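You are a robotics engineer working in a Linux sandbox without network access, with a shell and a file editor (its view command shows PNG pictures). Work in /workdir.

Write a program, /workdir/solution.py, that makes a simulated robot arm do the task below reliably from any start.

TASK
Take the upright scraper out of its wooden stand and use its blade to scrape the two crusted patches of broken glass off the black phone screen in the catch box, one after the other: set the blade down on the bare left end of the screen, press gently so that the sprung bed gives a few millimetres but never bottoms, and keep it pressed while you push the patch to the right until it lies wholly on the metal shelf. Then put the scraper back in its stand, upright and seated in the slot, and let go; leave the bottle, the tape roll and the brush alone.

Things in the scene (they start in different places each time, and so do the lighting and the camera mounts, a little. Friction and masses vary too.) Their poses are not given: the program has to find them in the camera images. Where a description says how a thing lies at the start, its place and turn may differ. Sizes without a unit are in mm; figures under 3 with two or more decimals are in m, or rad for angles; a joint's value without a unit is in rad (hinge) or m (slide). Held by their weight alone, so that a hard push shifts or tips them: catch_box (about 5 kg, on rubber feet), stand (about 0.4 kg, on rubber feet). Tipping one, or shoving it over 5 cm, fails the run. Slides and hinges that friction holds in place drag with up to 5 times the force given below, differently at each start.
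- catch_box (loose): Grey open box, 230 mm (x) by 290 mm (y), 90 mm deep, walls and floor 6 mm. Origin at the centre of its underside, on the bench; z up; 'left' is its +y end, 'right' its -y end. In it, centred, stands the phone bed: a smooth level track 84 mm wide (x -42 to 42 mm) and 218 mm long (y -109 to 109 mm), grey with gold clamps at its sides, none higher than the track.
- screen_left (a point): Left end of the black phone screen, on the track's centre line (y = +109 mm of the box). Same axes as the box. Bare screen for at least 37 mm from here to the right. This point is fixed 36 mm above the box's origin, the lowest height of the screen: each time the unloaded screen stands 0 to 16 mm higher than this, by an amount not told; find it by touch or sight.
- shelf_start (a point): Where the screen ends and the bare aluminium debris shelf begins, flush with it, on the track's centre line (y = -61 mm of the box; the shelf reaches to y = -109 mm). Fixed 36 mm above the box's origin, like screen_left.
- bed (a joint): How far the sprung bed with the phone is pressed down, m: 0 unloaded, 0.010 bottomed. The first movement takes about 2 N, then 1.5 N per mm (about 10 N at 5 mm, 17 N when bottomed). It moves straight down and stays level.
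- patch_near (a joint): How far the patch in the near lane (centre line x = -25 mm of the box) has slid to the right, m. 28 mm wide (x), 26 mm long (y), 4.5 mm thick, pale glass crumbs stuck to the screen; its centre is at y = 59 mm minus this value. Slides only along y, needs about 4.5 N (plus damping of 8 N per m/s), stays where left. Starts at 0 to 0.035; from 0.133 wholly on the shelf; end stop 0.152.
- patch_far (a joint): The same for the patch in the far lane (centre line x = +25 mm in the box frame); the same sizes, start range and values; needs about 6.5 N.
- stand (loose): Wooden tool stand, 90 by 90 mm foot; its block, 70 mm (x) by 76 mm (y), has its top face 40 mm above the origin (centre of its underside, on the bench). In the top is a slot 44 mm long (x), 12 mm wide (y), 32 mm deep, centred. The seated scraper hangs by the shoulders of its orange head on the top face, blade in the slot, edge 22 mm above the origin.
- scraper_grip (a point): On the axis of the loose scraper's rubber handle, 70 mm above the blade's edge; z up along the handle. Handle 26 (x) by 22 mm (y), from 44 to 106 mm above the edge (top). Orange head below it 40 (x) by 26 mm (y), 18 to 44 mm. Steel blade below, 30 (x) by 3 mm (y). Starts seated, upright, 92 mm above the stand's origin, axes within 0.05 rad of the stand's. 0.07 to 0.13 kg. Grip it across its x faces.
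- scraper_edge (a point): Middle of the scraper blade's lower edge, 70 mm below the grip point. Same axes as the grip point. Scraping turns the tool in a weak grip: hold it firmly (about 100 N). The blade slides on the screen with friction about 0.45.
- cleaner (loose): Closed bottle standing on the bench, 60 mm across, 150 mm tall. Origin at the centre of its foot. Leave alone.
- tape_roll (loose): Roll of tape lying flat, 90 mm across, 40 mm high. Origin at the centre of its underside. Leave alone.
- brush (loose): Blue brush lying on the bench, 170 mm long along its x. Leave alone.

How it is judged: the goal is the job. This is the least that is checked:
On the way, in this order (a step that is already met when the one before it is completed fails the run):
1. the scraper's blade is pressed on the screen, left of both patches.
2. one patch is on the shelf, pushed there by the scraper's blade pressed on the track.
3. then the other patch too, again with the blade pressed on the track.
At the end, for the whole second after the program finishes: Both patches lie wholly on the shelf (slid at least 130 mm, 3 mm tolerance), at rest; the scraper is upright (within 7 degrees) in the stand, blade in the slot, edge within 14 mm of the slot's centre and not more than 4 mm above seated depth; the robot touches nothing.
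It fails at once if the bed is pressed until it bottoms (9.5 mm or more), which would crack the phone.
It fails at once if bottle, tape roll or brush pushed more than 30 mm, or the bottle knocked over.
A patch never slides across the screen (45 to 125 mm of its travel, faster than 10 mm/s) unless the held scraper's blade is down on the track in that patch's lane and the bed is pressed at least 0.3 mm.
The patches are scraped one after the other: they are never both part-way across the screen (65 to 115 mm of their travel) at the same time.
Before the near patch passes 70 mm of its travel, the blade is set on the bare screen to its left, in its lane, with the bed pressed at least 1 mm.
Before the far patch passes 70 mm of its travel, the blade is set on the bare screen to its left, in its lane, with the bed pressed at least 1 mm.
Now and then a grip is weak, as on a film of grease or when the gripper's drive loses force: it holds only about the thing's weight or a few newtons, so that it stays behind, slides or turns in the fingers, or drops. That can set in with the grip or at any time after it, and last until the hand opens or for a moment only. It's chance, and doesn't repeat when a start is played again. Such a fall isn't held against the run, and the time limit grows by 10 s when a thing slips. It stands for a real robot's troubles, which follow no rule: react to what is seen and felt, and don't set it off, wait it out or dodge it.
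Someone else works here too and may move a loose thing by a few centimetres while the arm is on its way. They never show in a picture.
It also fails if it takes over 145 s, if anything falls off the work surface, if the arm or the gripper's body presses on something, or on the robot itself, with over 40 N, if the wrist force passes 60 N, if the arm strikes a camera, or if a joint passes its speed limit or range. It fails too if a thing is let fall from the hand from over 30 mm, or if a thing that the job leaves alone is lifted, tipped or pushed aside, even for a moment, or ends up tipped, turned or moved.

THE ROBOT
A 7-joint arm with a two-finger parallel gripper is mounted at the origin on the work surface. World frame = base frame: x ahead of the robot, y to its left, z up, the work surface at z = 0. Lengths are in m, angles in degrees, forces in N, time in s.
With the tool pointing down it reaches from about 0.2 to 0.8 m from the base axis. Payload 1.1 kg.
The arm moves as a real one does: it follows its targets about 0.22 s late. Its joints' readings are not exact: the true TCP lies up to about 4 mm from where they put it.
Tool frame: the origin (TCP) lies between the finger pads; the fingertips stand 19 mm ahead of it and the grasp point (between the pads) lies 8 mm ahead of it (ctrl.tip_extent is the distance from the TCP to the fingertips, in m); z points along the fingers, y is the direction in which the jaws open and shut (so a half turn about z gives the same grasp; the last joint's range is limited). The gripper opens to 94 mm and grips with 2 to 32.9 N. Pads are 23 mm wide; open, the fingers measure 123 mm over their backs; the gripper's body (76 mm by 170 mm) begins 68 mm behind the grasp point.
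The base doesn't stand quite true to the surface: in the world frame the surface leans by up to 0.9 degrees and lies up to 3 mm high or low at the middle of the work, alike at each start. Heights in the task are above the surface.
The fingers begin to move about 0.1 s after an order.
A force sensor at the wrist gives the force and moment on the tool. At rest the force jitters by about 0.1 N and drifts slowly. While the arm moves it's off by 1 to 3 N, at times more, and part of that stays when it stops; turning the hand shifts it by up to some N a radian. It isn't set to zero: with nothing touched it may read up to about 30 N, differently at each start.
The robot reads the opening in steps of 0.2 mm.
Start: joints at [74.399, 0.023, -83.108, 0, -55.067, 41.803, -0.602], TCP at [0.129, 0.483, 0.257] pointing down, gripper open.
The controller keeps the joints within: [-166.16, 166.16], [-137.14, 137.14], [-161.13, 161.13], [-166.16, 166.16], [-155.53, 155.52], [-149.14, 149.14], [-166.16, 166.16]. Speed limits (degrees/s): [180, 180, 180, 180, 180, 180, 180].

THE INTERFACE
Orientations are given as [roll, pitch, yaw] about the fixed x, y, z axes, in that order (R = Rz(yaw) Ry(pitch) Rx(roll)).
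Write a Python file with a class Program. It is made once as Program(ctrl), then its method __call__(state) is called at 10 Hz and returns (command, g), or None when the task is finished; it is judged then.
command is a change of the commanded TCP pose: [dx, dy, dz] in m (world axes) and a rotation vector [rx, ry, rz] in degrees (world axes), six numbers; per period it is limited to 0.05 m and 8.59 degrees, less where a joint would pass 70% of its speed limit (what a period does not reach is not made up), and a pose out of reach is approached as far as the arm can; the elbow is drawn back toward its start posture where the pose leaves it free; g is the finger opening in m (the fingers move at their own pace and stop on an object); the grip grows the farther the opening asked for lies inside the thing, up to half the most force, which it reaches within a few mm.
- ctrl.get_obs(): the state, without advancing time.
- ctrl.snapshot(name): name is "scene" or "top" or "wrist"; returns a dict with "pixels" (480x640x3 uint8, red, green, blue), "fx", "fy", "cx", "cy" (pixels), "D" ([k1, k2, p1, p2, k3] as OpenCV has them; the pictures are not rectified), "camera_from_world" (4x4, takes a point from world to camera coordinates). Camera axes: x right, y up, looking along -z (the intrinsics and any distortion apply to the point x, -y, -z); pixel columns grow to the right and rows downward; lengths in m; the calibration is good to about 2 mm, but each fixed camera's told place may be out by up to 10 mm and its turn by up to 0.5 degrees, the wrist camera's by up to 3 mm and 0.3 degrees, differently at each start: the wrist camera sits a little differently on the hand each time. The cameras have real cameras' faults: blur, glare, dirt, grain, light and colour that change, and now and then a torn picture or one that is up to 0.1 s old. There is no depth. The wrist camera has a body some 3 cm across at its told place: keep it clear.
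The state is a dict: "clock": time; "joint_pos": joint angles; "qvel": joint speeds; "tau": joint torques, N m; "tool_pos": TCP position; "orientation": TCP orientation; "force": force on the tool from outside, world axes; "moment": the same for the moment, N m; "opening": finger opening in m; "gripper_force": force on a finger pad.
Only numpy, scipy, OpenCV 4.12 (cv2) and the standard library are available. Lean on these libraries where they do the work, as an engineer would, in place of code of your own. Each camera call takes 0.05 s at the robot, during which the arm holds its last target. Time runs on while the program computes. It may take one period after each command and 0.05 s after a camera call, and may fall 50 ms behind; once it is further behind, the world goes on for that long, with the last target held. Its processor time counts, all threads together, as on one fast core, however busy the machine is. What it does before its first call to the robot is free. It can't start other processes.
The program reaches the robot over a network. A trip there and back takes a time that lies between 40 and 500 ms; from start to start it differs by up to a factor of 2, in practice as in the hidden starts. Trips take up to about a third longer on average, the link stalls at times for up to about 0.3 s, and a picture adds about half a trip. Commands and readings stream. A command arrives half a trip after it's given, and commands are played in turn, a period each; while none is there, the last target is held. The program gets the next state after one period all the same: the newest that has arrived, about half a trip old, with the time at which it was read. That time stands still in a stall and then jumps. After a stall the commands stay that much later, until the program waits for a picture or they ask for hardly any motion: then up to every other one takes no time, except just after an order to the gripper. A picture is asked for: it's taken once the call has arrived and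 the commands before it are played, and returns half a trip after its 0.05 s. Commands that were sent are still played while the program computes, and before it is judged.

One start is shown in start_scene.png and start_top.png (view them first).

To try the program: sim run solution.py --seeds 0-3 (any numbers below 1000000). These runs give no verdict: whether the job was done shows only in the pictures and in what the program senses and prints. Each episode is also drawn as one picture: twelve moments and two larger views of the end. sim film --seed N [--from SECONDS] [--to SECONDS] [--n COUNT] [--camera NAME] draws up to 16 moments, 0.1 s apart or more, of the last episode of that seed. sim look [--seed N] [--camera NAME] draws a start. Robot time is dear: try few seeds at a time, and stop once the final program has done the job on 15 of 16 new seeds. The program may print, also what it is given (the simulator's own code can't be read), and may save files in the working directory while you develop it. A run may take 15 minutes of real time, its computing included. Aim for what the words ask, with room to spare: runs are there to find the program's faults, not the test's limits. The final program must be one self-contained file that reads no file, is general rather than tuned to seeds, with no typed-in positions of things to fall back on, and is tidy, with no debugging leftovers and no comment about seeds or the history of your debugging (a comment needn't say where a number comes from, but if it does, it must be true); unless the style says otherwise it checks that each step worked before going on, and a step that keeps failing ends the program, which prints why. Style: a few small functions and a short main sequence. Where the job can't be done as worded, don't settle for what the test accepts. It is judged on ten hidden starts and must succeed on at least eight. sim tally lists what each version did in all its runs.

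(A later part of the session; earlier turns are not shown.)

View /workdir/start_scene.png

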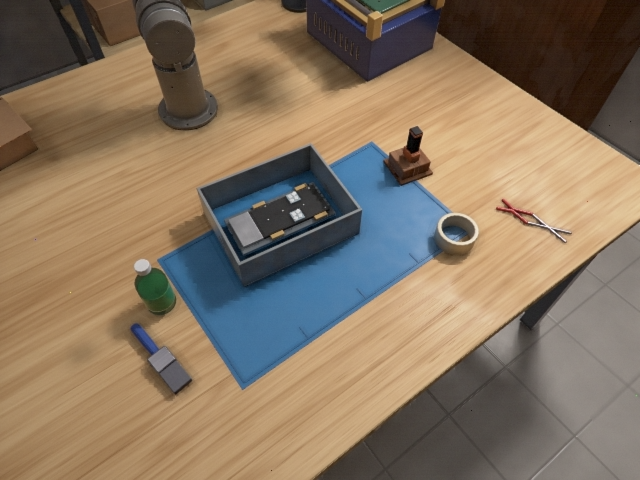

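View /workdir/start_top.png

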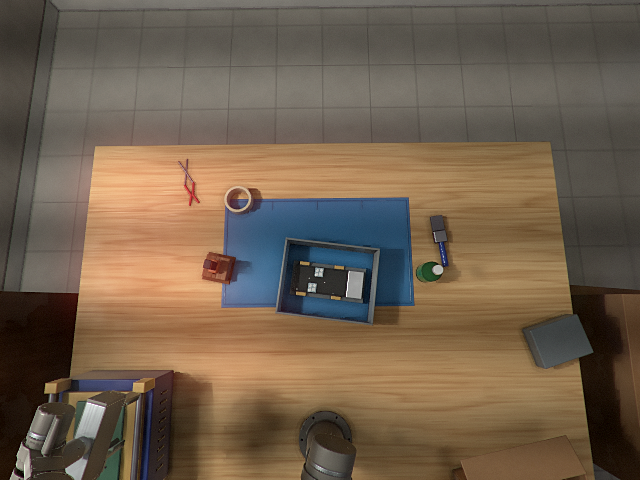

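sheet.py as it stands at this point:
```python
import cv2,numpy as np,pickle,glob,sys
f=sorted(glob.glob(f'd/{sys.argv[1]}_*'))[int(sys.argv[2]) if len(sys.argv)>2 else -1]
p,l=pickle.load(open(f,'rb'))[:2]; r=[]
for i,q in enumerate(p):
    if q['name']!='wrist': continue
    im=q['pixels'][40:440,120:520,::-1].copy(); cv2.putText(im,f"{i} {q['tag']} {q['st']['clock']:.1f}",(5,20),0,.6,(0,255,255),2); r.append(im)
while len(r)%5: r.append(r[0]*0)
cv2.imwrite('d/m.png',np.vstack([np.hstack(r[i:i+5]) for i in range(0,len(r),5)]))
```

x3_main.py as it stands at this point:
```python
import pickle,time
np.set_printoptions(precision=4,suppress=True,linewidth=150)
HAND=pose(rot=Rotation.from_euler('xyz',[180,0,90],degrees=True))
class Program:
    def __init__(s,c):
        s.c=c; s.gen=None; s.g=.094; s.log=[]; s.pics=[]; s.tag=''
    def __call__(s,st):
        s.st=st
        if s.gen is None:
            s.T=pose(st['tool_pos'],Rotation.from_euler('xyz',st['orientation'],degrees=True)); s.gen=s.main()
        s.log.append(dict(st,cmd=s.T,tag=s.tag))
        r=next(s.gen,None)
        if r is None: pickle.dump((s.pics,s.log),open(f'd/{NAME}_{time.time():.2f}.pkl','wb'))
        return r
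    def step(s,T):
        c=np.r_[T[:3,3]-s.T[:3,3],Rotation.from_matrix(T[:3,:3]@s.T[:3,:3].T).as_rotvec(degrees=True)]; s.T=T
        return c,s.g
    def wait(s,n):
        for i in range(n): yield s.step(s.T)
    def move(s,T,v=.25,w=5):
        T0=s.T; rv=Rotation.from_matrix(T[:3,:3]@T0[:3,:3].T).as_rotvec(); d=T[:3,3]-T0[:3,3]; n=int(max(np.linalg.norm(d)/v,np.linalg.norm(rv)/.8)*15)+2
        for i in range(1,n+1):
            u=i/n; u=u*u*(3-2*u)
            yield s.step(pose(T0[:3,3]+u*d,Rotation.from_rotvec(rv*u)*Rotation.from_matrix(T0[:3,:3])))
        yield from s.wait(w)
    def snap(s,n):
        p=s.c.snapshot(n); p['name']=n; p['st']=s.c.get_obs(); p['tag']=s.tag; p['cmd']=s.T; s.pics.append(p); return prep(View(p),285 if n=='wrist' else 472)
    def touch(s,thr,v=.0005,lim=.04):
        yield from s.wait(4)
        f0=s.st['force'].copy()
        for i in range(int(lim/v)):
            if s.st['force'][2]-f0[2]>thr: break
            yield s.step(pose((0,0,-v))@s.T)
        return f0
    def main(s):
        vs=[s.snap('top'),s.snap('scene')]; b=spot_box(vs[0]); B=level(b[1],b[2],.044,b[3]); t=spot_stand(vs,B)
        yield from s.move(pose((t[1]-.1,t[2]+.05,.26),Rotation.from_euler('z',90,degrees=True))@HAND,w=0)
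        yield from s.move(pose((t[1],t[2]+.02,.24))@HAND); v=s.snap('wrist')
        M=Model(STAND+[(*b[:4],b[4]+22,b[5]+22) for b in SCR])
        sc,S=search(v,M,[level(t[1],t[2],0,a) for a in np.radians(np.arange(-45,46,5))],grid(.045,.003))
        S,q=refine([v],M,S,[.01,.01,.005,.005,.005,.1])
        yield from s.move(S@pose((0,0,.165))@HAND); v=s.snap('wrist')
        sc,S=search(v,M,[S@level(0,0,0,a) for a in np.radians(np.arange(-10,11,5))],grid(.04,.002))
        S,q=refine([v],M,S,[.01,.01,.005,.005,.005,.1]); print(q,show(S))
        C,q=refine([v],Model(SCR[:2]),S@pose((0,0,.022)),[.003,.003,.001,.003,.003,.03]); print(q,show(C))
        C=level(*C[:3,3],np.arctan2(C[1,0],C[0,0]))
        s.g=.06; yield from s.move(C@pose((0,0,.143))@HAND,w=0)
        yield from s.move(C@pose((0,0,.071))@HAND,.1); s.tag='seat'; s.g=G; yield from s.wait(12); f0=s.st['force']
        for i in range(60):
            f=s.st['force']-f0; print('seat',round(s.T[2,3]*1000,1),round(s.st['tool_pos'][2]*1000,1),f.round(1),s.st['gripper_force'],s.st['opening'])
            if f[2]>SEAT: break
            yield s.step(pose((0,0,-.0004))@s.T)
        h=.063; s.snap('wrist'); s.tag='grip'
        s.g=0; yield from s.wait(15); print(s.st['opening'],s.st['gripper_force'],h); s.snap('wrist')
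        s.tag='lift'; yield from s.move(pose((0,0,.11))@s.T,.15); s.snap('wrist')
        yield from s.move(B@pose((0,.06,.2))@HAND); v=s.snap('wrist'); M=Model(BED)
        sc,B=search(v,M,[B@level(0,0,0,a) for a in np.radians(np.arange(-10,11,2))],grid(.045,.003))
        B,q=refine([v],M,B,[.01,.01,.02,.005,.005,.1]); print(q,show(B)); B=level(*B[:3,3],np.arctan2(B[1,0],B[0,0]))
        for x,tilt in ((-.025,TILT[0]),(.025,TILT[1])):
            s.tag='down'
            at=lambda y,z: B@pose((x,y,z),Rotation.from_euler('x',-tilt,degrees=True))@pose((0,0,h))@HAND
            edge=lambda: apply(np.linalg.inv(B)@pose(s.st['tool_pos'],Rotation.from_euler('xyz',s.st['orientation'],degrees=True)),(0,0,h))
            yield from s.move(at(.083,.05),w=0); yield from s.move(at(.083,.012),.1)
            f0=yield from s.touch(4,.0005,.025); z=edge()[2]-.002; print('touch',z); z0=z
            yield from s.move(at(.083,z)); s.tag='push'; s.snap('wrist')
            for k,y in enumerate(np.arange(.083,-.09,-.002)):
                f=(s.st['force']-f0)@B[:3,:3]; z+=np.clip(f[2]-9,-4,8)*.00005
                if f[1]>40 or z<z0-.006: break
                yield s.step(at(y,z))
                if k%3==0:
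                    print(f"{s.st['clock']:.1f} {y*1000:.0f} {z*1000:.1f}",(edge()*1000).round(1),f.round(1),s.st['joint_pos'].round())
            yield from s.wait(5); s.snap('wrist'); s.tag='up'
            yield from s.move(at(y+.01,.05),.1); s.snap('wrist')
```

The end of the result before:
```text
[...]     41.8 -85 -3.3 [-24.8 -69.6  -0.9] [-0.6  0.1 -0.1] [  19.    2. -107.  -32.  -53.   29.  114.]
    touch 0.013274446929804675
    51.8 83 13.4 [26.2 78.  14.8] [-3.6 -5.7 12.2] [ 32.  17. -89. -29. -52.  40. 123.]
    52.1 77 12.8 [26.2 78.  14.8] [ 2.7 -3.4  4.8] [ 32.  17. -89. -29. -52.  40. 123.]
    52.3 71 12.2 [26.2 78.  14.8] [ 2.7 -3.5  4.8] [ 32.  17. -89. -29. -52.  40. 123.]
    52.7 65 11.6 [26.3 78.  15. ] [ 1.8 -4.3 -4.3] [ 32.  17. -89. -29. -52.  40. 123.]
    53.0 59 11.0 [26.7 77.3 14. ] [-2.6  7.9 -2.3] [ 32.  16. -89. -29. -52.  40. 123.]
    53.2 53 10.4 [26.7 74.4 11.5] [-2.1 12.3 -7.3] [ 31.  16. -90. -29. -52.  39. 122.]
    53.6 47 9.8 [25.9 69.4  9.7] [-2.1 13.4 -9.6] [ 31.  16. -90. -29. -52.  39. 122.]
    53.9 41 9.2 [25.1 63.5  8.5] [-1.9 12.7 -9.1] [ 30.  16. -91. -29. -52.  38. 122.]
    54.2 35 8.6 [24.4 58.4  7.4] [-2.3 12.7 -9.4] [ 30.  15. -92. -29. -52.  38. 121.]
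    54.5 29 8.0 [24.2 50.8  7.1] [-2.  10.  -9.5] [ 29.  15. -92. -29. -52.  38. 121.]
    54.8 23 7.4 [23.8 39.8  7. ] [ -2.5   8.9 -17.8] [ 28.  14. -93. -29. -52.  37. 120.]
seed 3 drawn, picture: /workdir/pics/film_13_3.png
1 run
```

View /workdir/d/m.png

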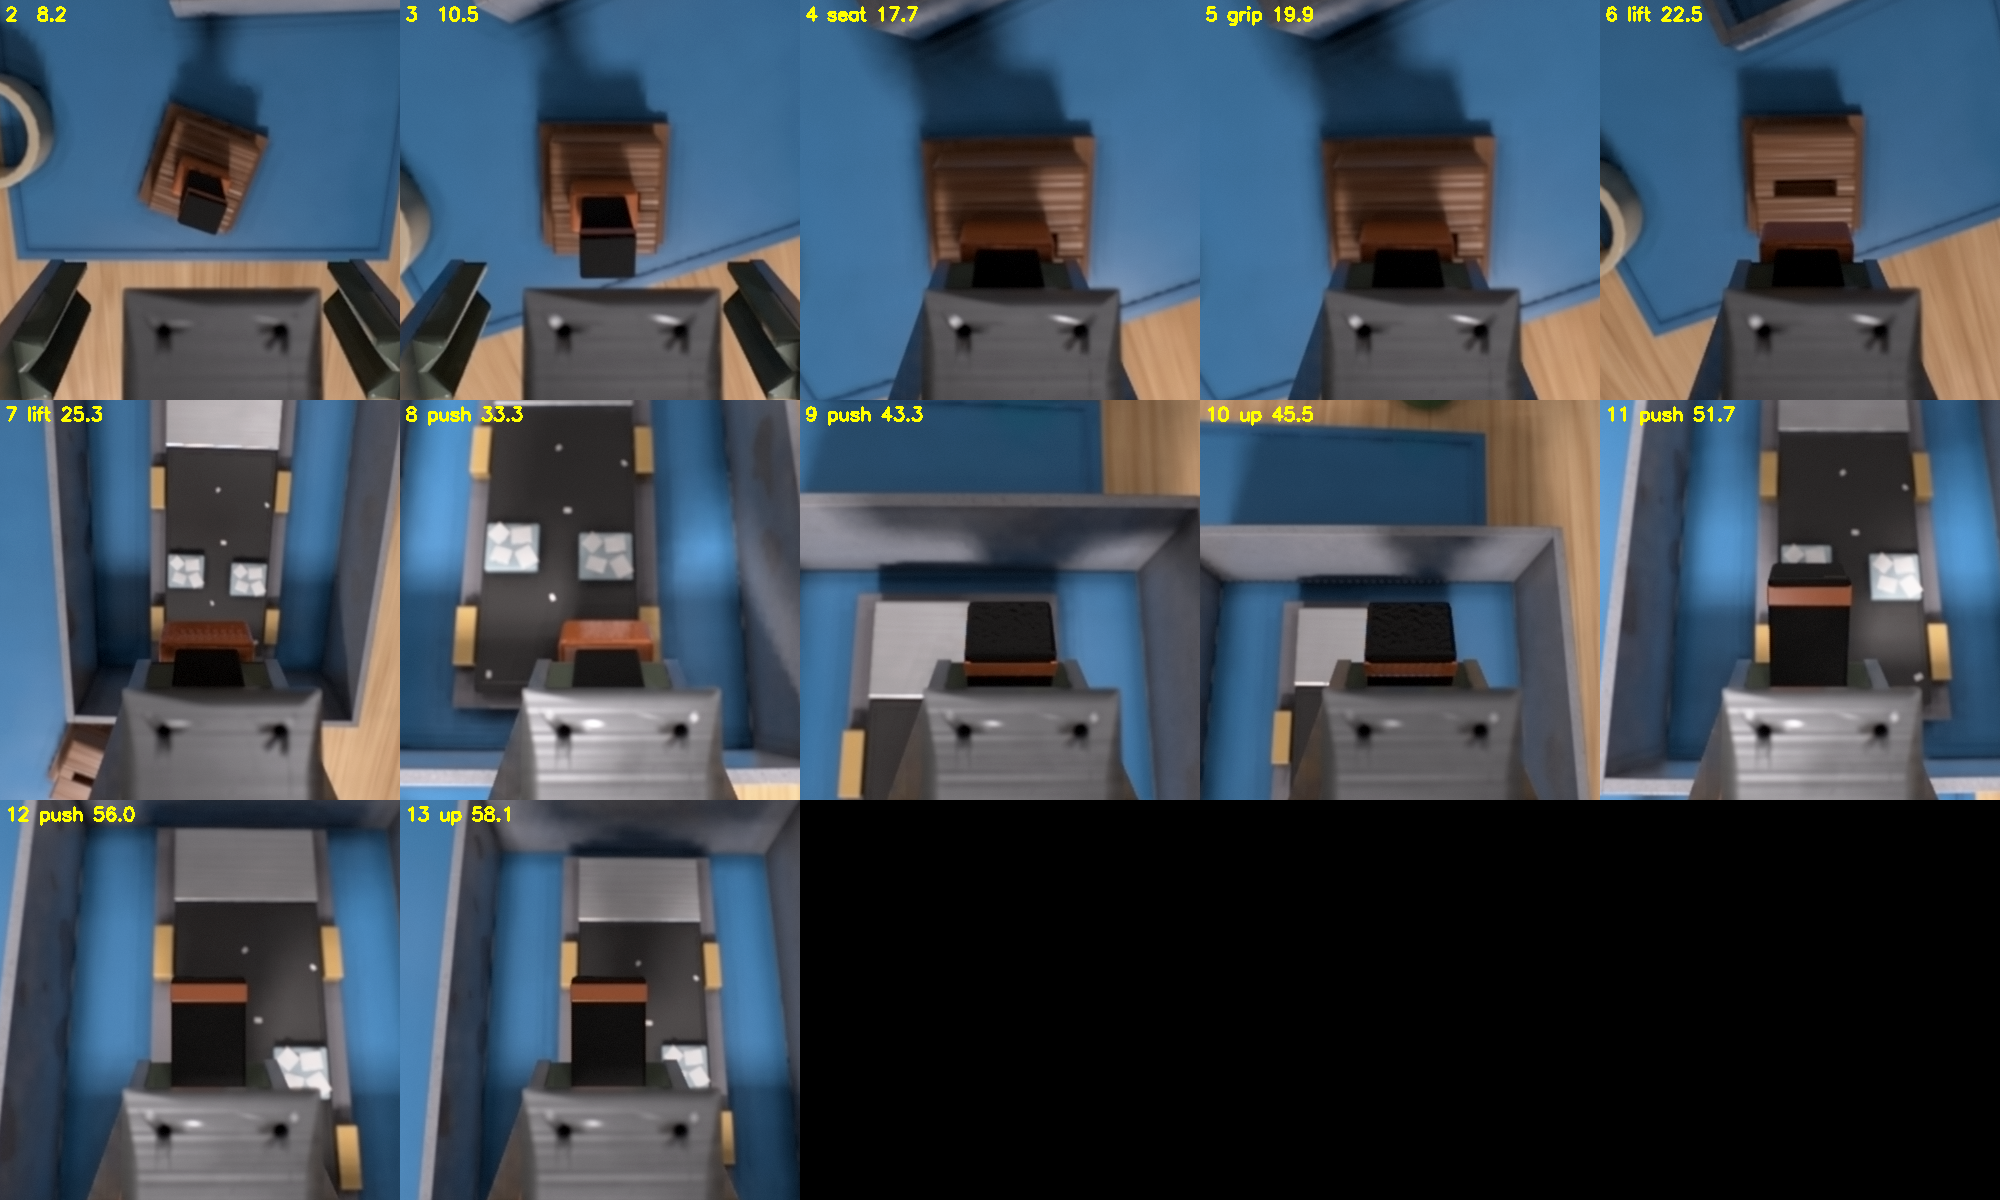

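```bash
cd /workdir; cat > plot.py <<'E'
import cv2,numpy as np
def plot(panels,fn='d/m2.png',W=1800,H=260):
    out=[]
    for title,series in panels:
        im=np.full((H,W,3),255,'u1'); x0=min(np.min(s[0]) for s in series); x1=max(np.max(s[0]) for s in series)
        y0=min(np.min(s[1]) for s in series); y1=max(np.max(s[1]) for s in series)+1e-9
        X=lambda x:60+(np.asarray(x)-x0)/(x1-x0)*(W-70); Y=lambda y:H-20-(np.asarray(y)-y0)/(y1-y0)*(H-40)
        for lo,hi,ax in((x0,x1,0),(y0,y1,1)):
            st=10**np.floor(np.log10((hi-lo)/ (12 if ax==0 else 4))); st*= [k for k in(1,2,5,10) if (hi-lo)/st/k<(30 if ax==0 else 9)][0]
            for v in np.arange(np.ceil(lo/st)*st,hi,st):
                if ax==0: cv2.line(im,(int(X(v)),0),(int(X(v)),H),(225,)*3); cv2.putText(im,f'{v:g}',(int(X(v)),H-4),0,.4,(0,0,0))
                else: cv2.line(im,(0,int(Y(v))),(W,int(Y(v))),(225,)*3); cv2.putText(im,f'{v:.3g}',(2,int(Y(v))),0,.4,(0,0,0))
        for (x,y),c in zip(series,[(0,0,255),(0,160,0),(255,0,0),(0,0,0),(200,0,200),(0,160,200),(160,160,0)]):
            cv2.polylines(im,[np.c_[X(x),Y(y)].astype('i4')],False,c,1,cv2.LINE_AA)
        cv2.putText(im,title,(70,15),0,.5,(0,0,0)); out.append(im)
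    cv2.imwrite(fn,np.vstack(out))
E
cat > t3.py <<'E'
from plot import *
import pickle,glob,sys
from scipy.spatial.transform import Rotation as Ro
p,l=pickle.load(open(sorted(glob.glob(f'd/{sys.argv[1]}_*'))[-1],'rb')); a,b=map(float,sys.argv[2:4])
l=[s for s in l if a<s['clock']<b]; t=np.array([s['clock'] for s in l]); g=lambda k:np.array([s[k] for s in l])
c=g('cmd'); P=g('tool_pos')*1000; F=g('force')-g('force')[0]
e=(Ro.from_euler('xyz',g('orientation'),degrees=True)*Ro.from_matrix(c[:,:3,:3]).inv()).as_rotvec(degrees=True)
plot([('z cmd, read',[(t,c[:,2,3]*1000),(t,P[:,2])]),('x cmd read',[(t,c[:,0,3]*1000),(t,P[:,0])]),('y err',[(t,P[:,1]-c[:,1,3]*1000)]),('F',[(t,F[:,i]) for i in range(3)]),('rot err',[(t,e[:,i]) for i in range(3)]),('tau',[(t,g('tau')[:,i]-g('tau')[0,i]) for i in range(6)])],H=220)
E
python3 t3.py x3 28.6 43
```

View /workdir/d/m2.png

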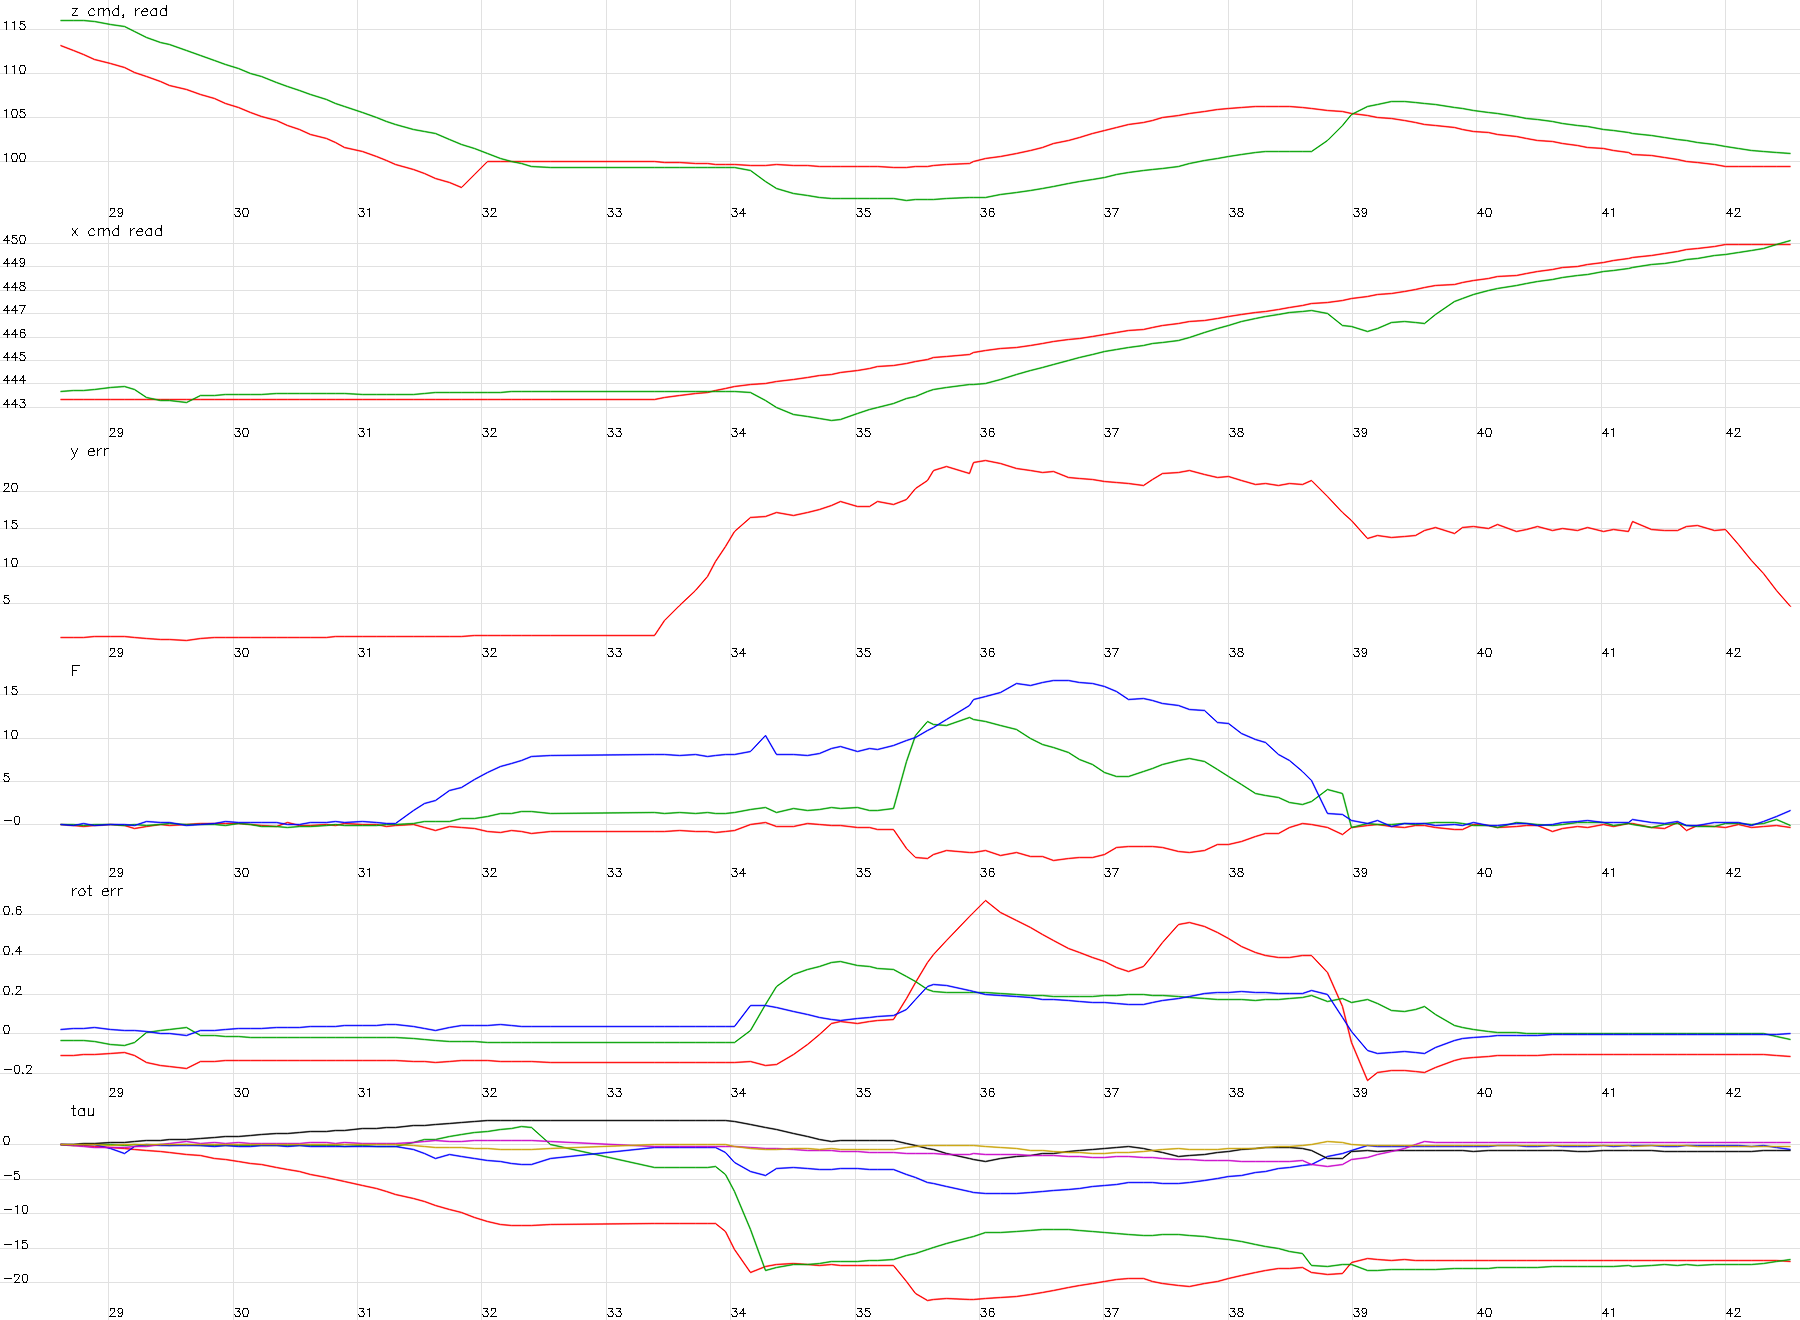

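```bash
cd /workdir; python3 - <<'E'
s=open('x3_main.py').read()
a=s.index("            for k,y in enumerate"); b=s.index("            yield from s.wait(5); s.snap('wrist'); s.tag='up'")
s=s[:a]+'''            y=.083; dz=[]; k=0
            while y>-.095:
                f=(s.st['force']-f0)@B[:3,:3]; k+=1
                d=.25*((f[2]-9)/1500-sum(dz[-7:])); dz.append(d); z+=d
                if f[1]>40 or edge()[2]<z0-.005 or (k>10 and f[2]<2) or f[2]>14.5: print('stop',f); break
                y-=min(.001,.0003+k*.00002)
                yield s.step(at(y,z))
                if k%4==0:
                    print(f"{s.st['clock']:.1f} {y*1000:.0f} {z*1000:.1f}",(edge()*1000).round(1),f.round(1))
            yield from s.move(at(y+.005,z+.003),w=0)
'''+s[b:]
s=s.replace("print('seat'","0 and print('seat'").replace("z=edge()[2]-.002;","z=edge()[2]-.001;")
open('x4_main.py','w').write(s)
E
(cat vis0.py; tail -n +2 vis1.py; echo "NAME='x4'; G=.028; SEAT=3; TILT=(35,35)"; cat x4_main.py) > x4.py; sim run x4.py --seeds 3; python3 sheet.py x4
```

View /workdir/d/m.png

```text
seed 3: ran (55.6 s, 0.5 s of it while the program computed)
  peaks (forces smoothed over 0.04 s; joint_speed as a share of its limit): {'wrist_N': 12.72, 'joint_speed': 0.24}; upsets: ['catch_box was moved 25 mm at 12.3 s']
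  printed:
    0.697170135560037 [571.6 236.1   4.3  -0.2  -0.2 -20.1]
    0.6274655850031597 [573.2 236.5  25.9   0.2  -0.2 -21.2]
    0.025929 22.03717796286469 0.063
    0.8044960181708006 [472.8 -14.7  50.3   0.1  -0.    2.2]
    touch -0.00929430232692946
    36.3 82 -13.3 [-25.9  82.6  -9.2] [ 0.   0.3 -0.3]
    36.8 80 -14.8 [-25.1  83.1  -8.6] [-0.2  0.2 -0.3]
    stop [ 0.1727 -0.064  -0.1652]
    touch -0.009564507754459002
    49.7 82 -13.7 [24.4 82.5 -9.4] [ 0.1  0.1 -0. ]
    50.1 80 -15.0 [25.1 82.9 -8.8] [ 0.1  0.1 -0.2]
    stop [ 0.0081  0.1701 -0.1647]
seed 3 drawn, picture: /workdir/pics/film_14_3.png
1 run
```

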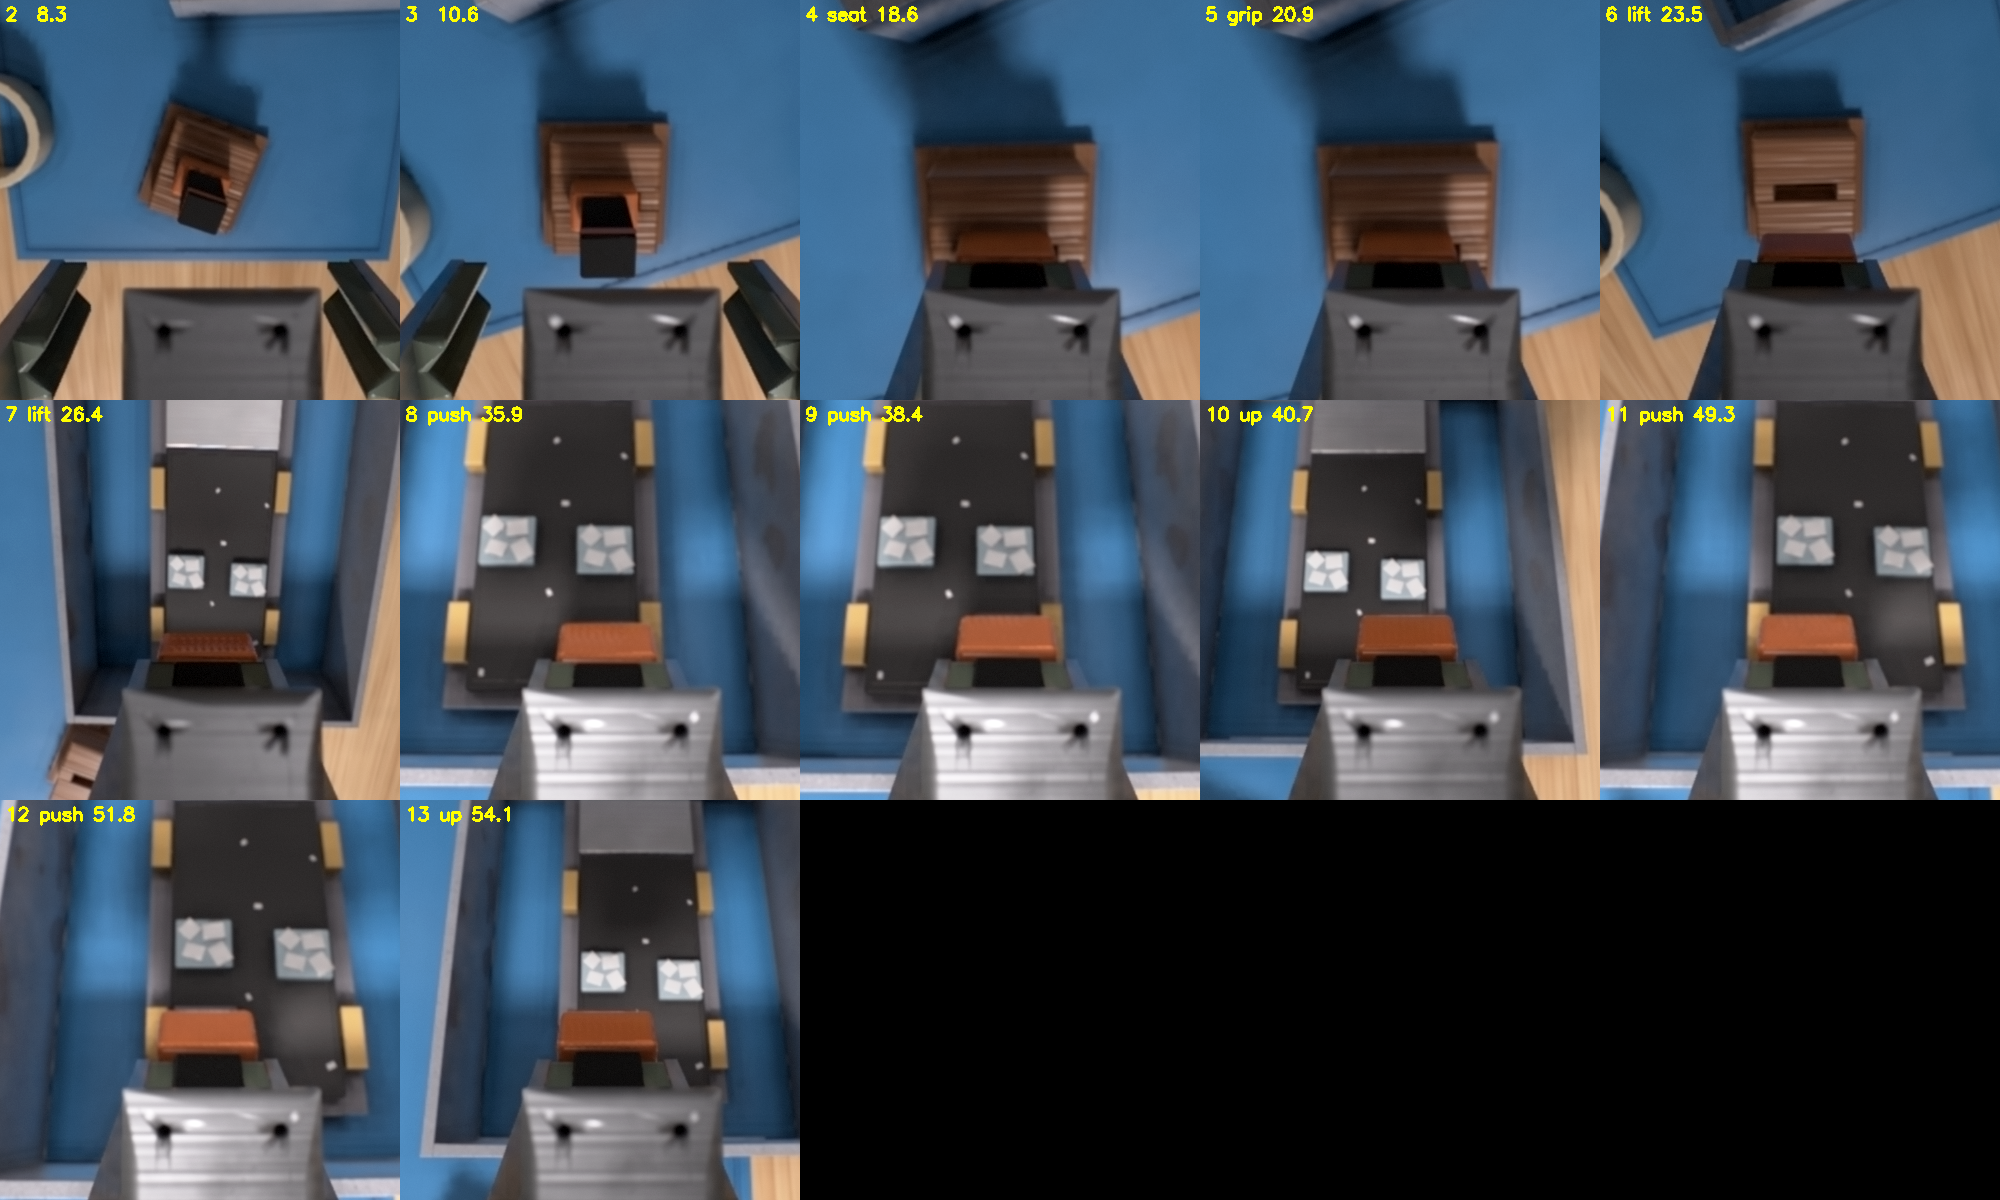

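```bash
cd /workdir; python3 t3.py x4 30 38; cp d/m2.png d/m3.png; python3 t3.py x4 13 23
```

View /workdir/d/m3.png

View /workdir/d/m2.png

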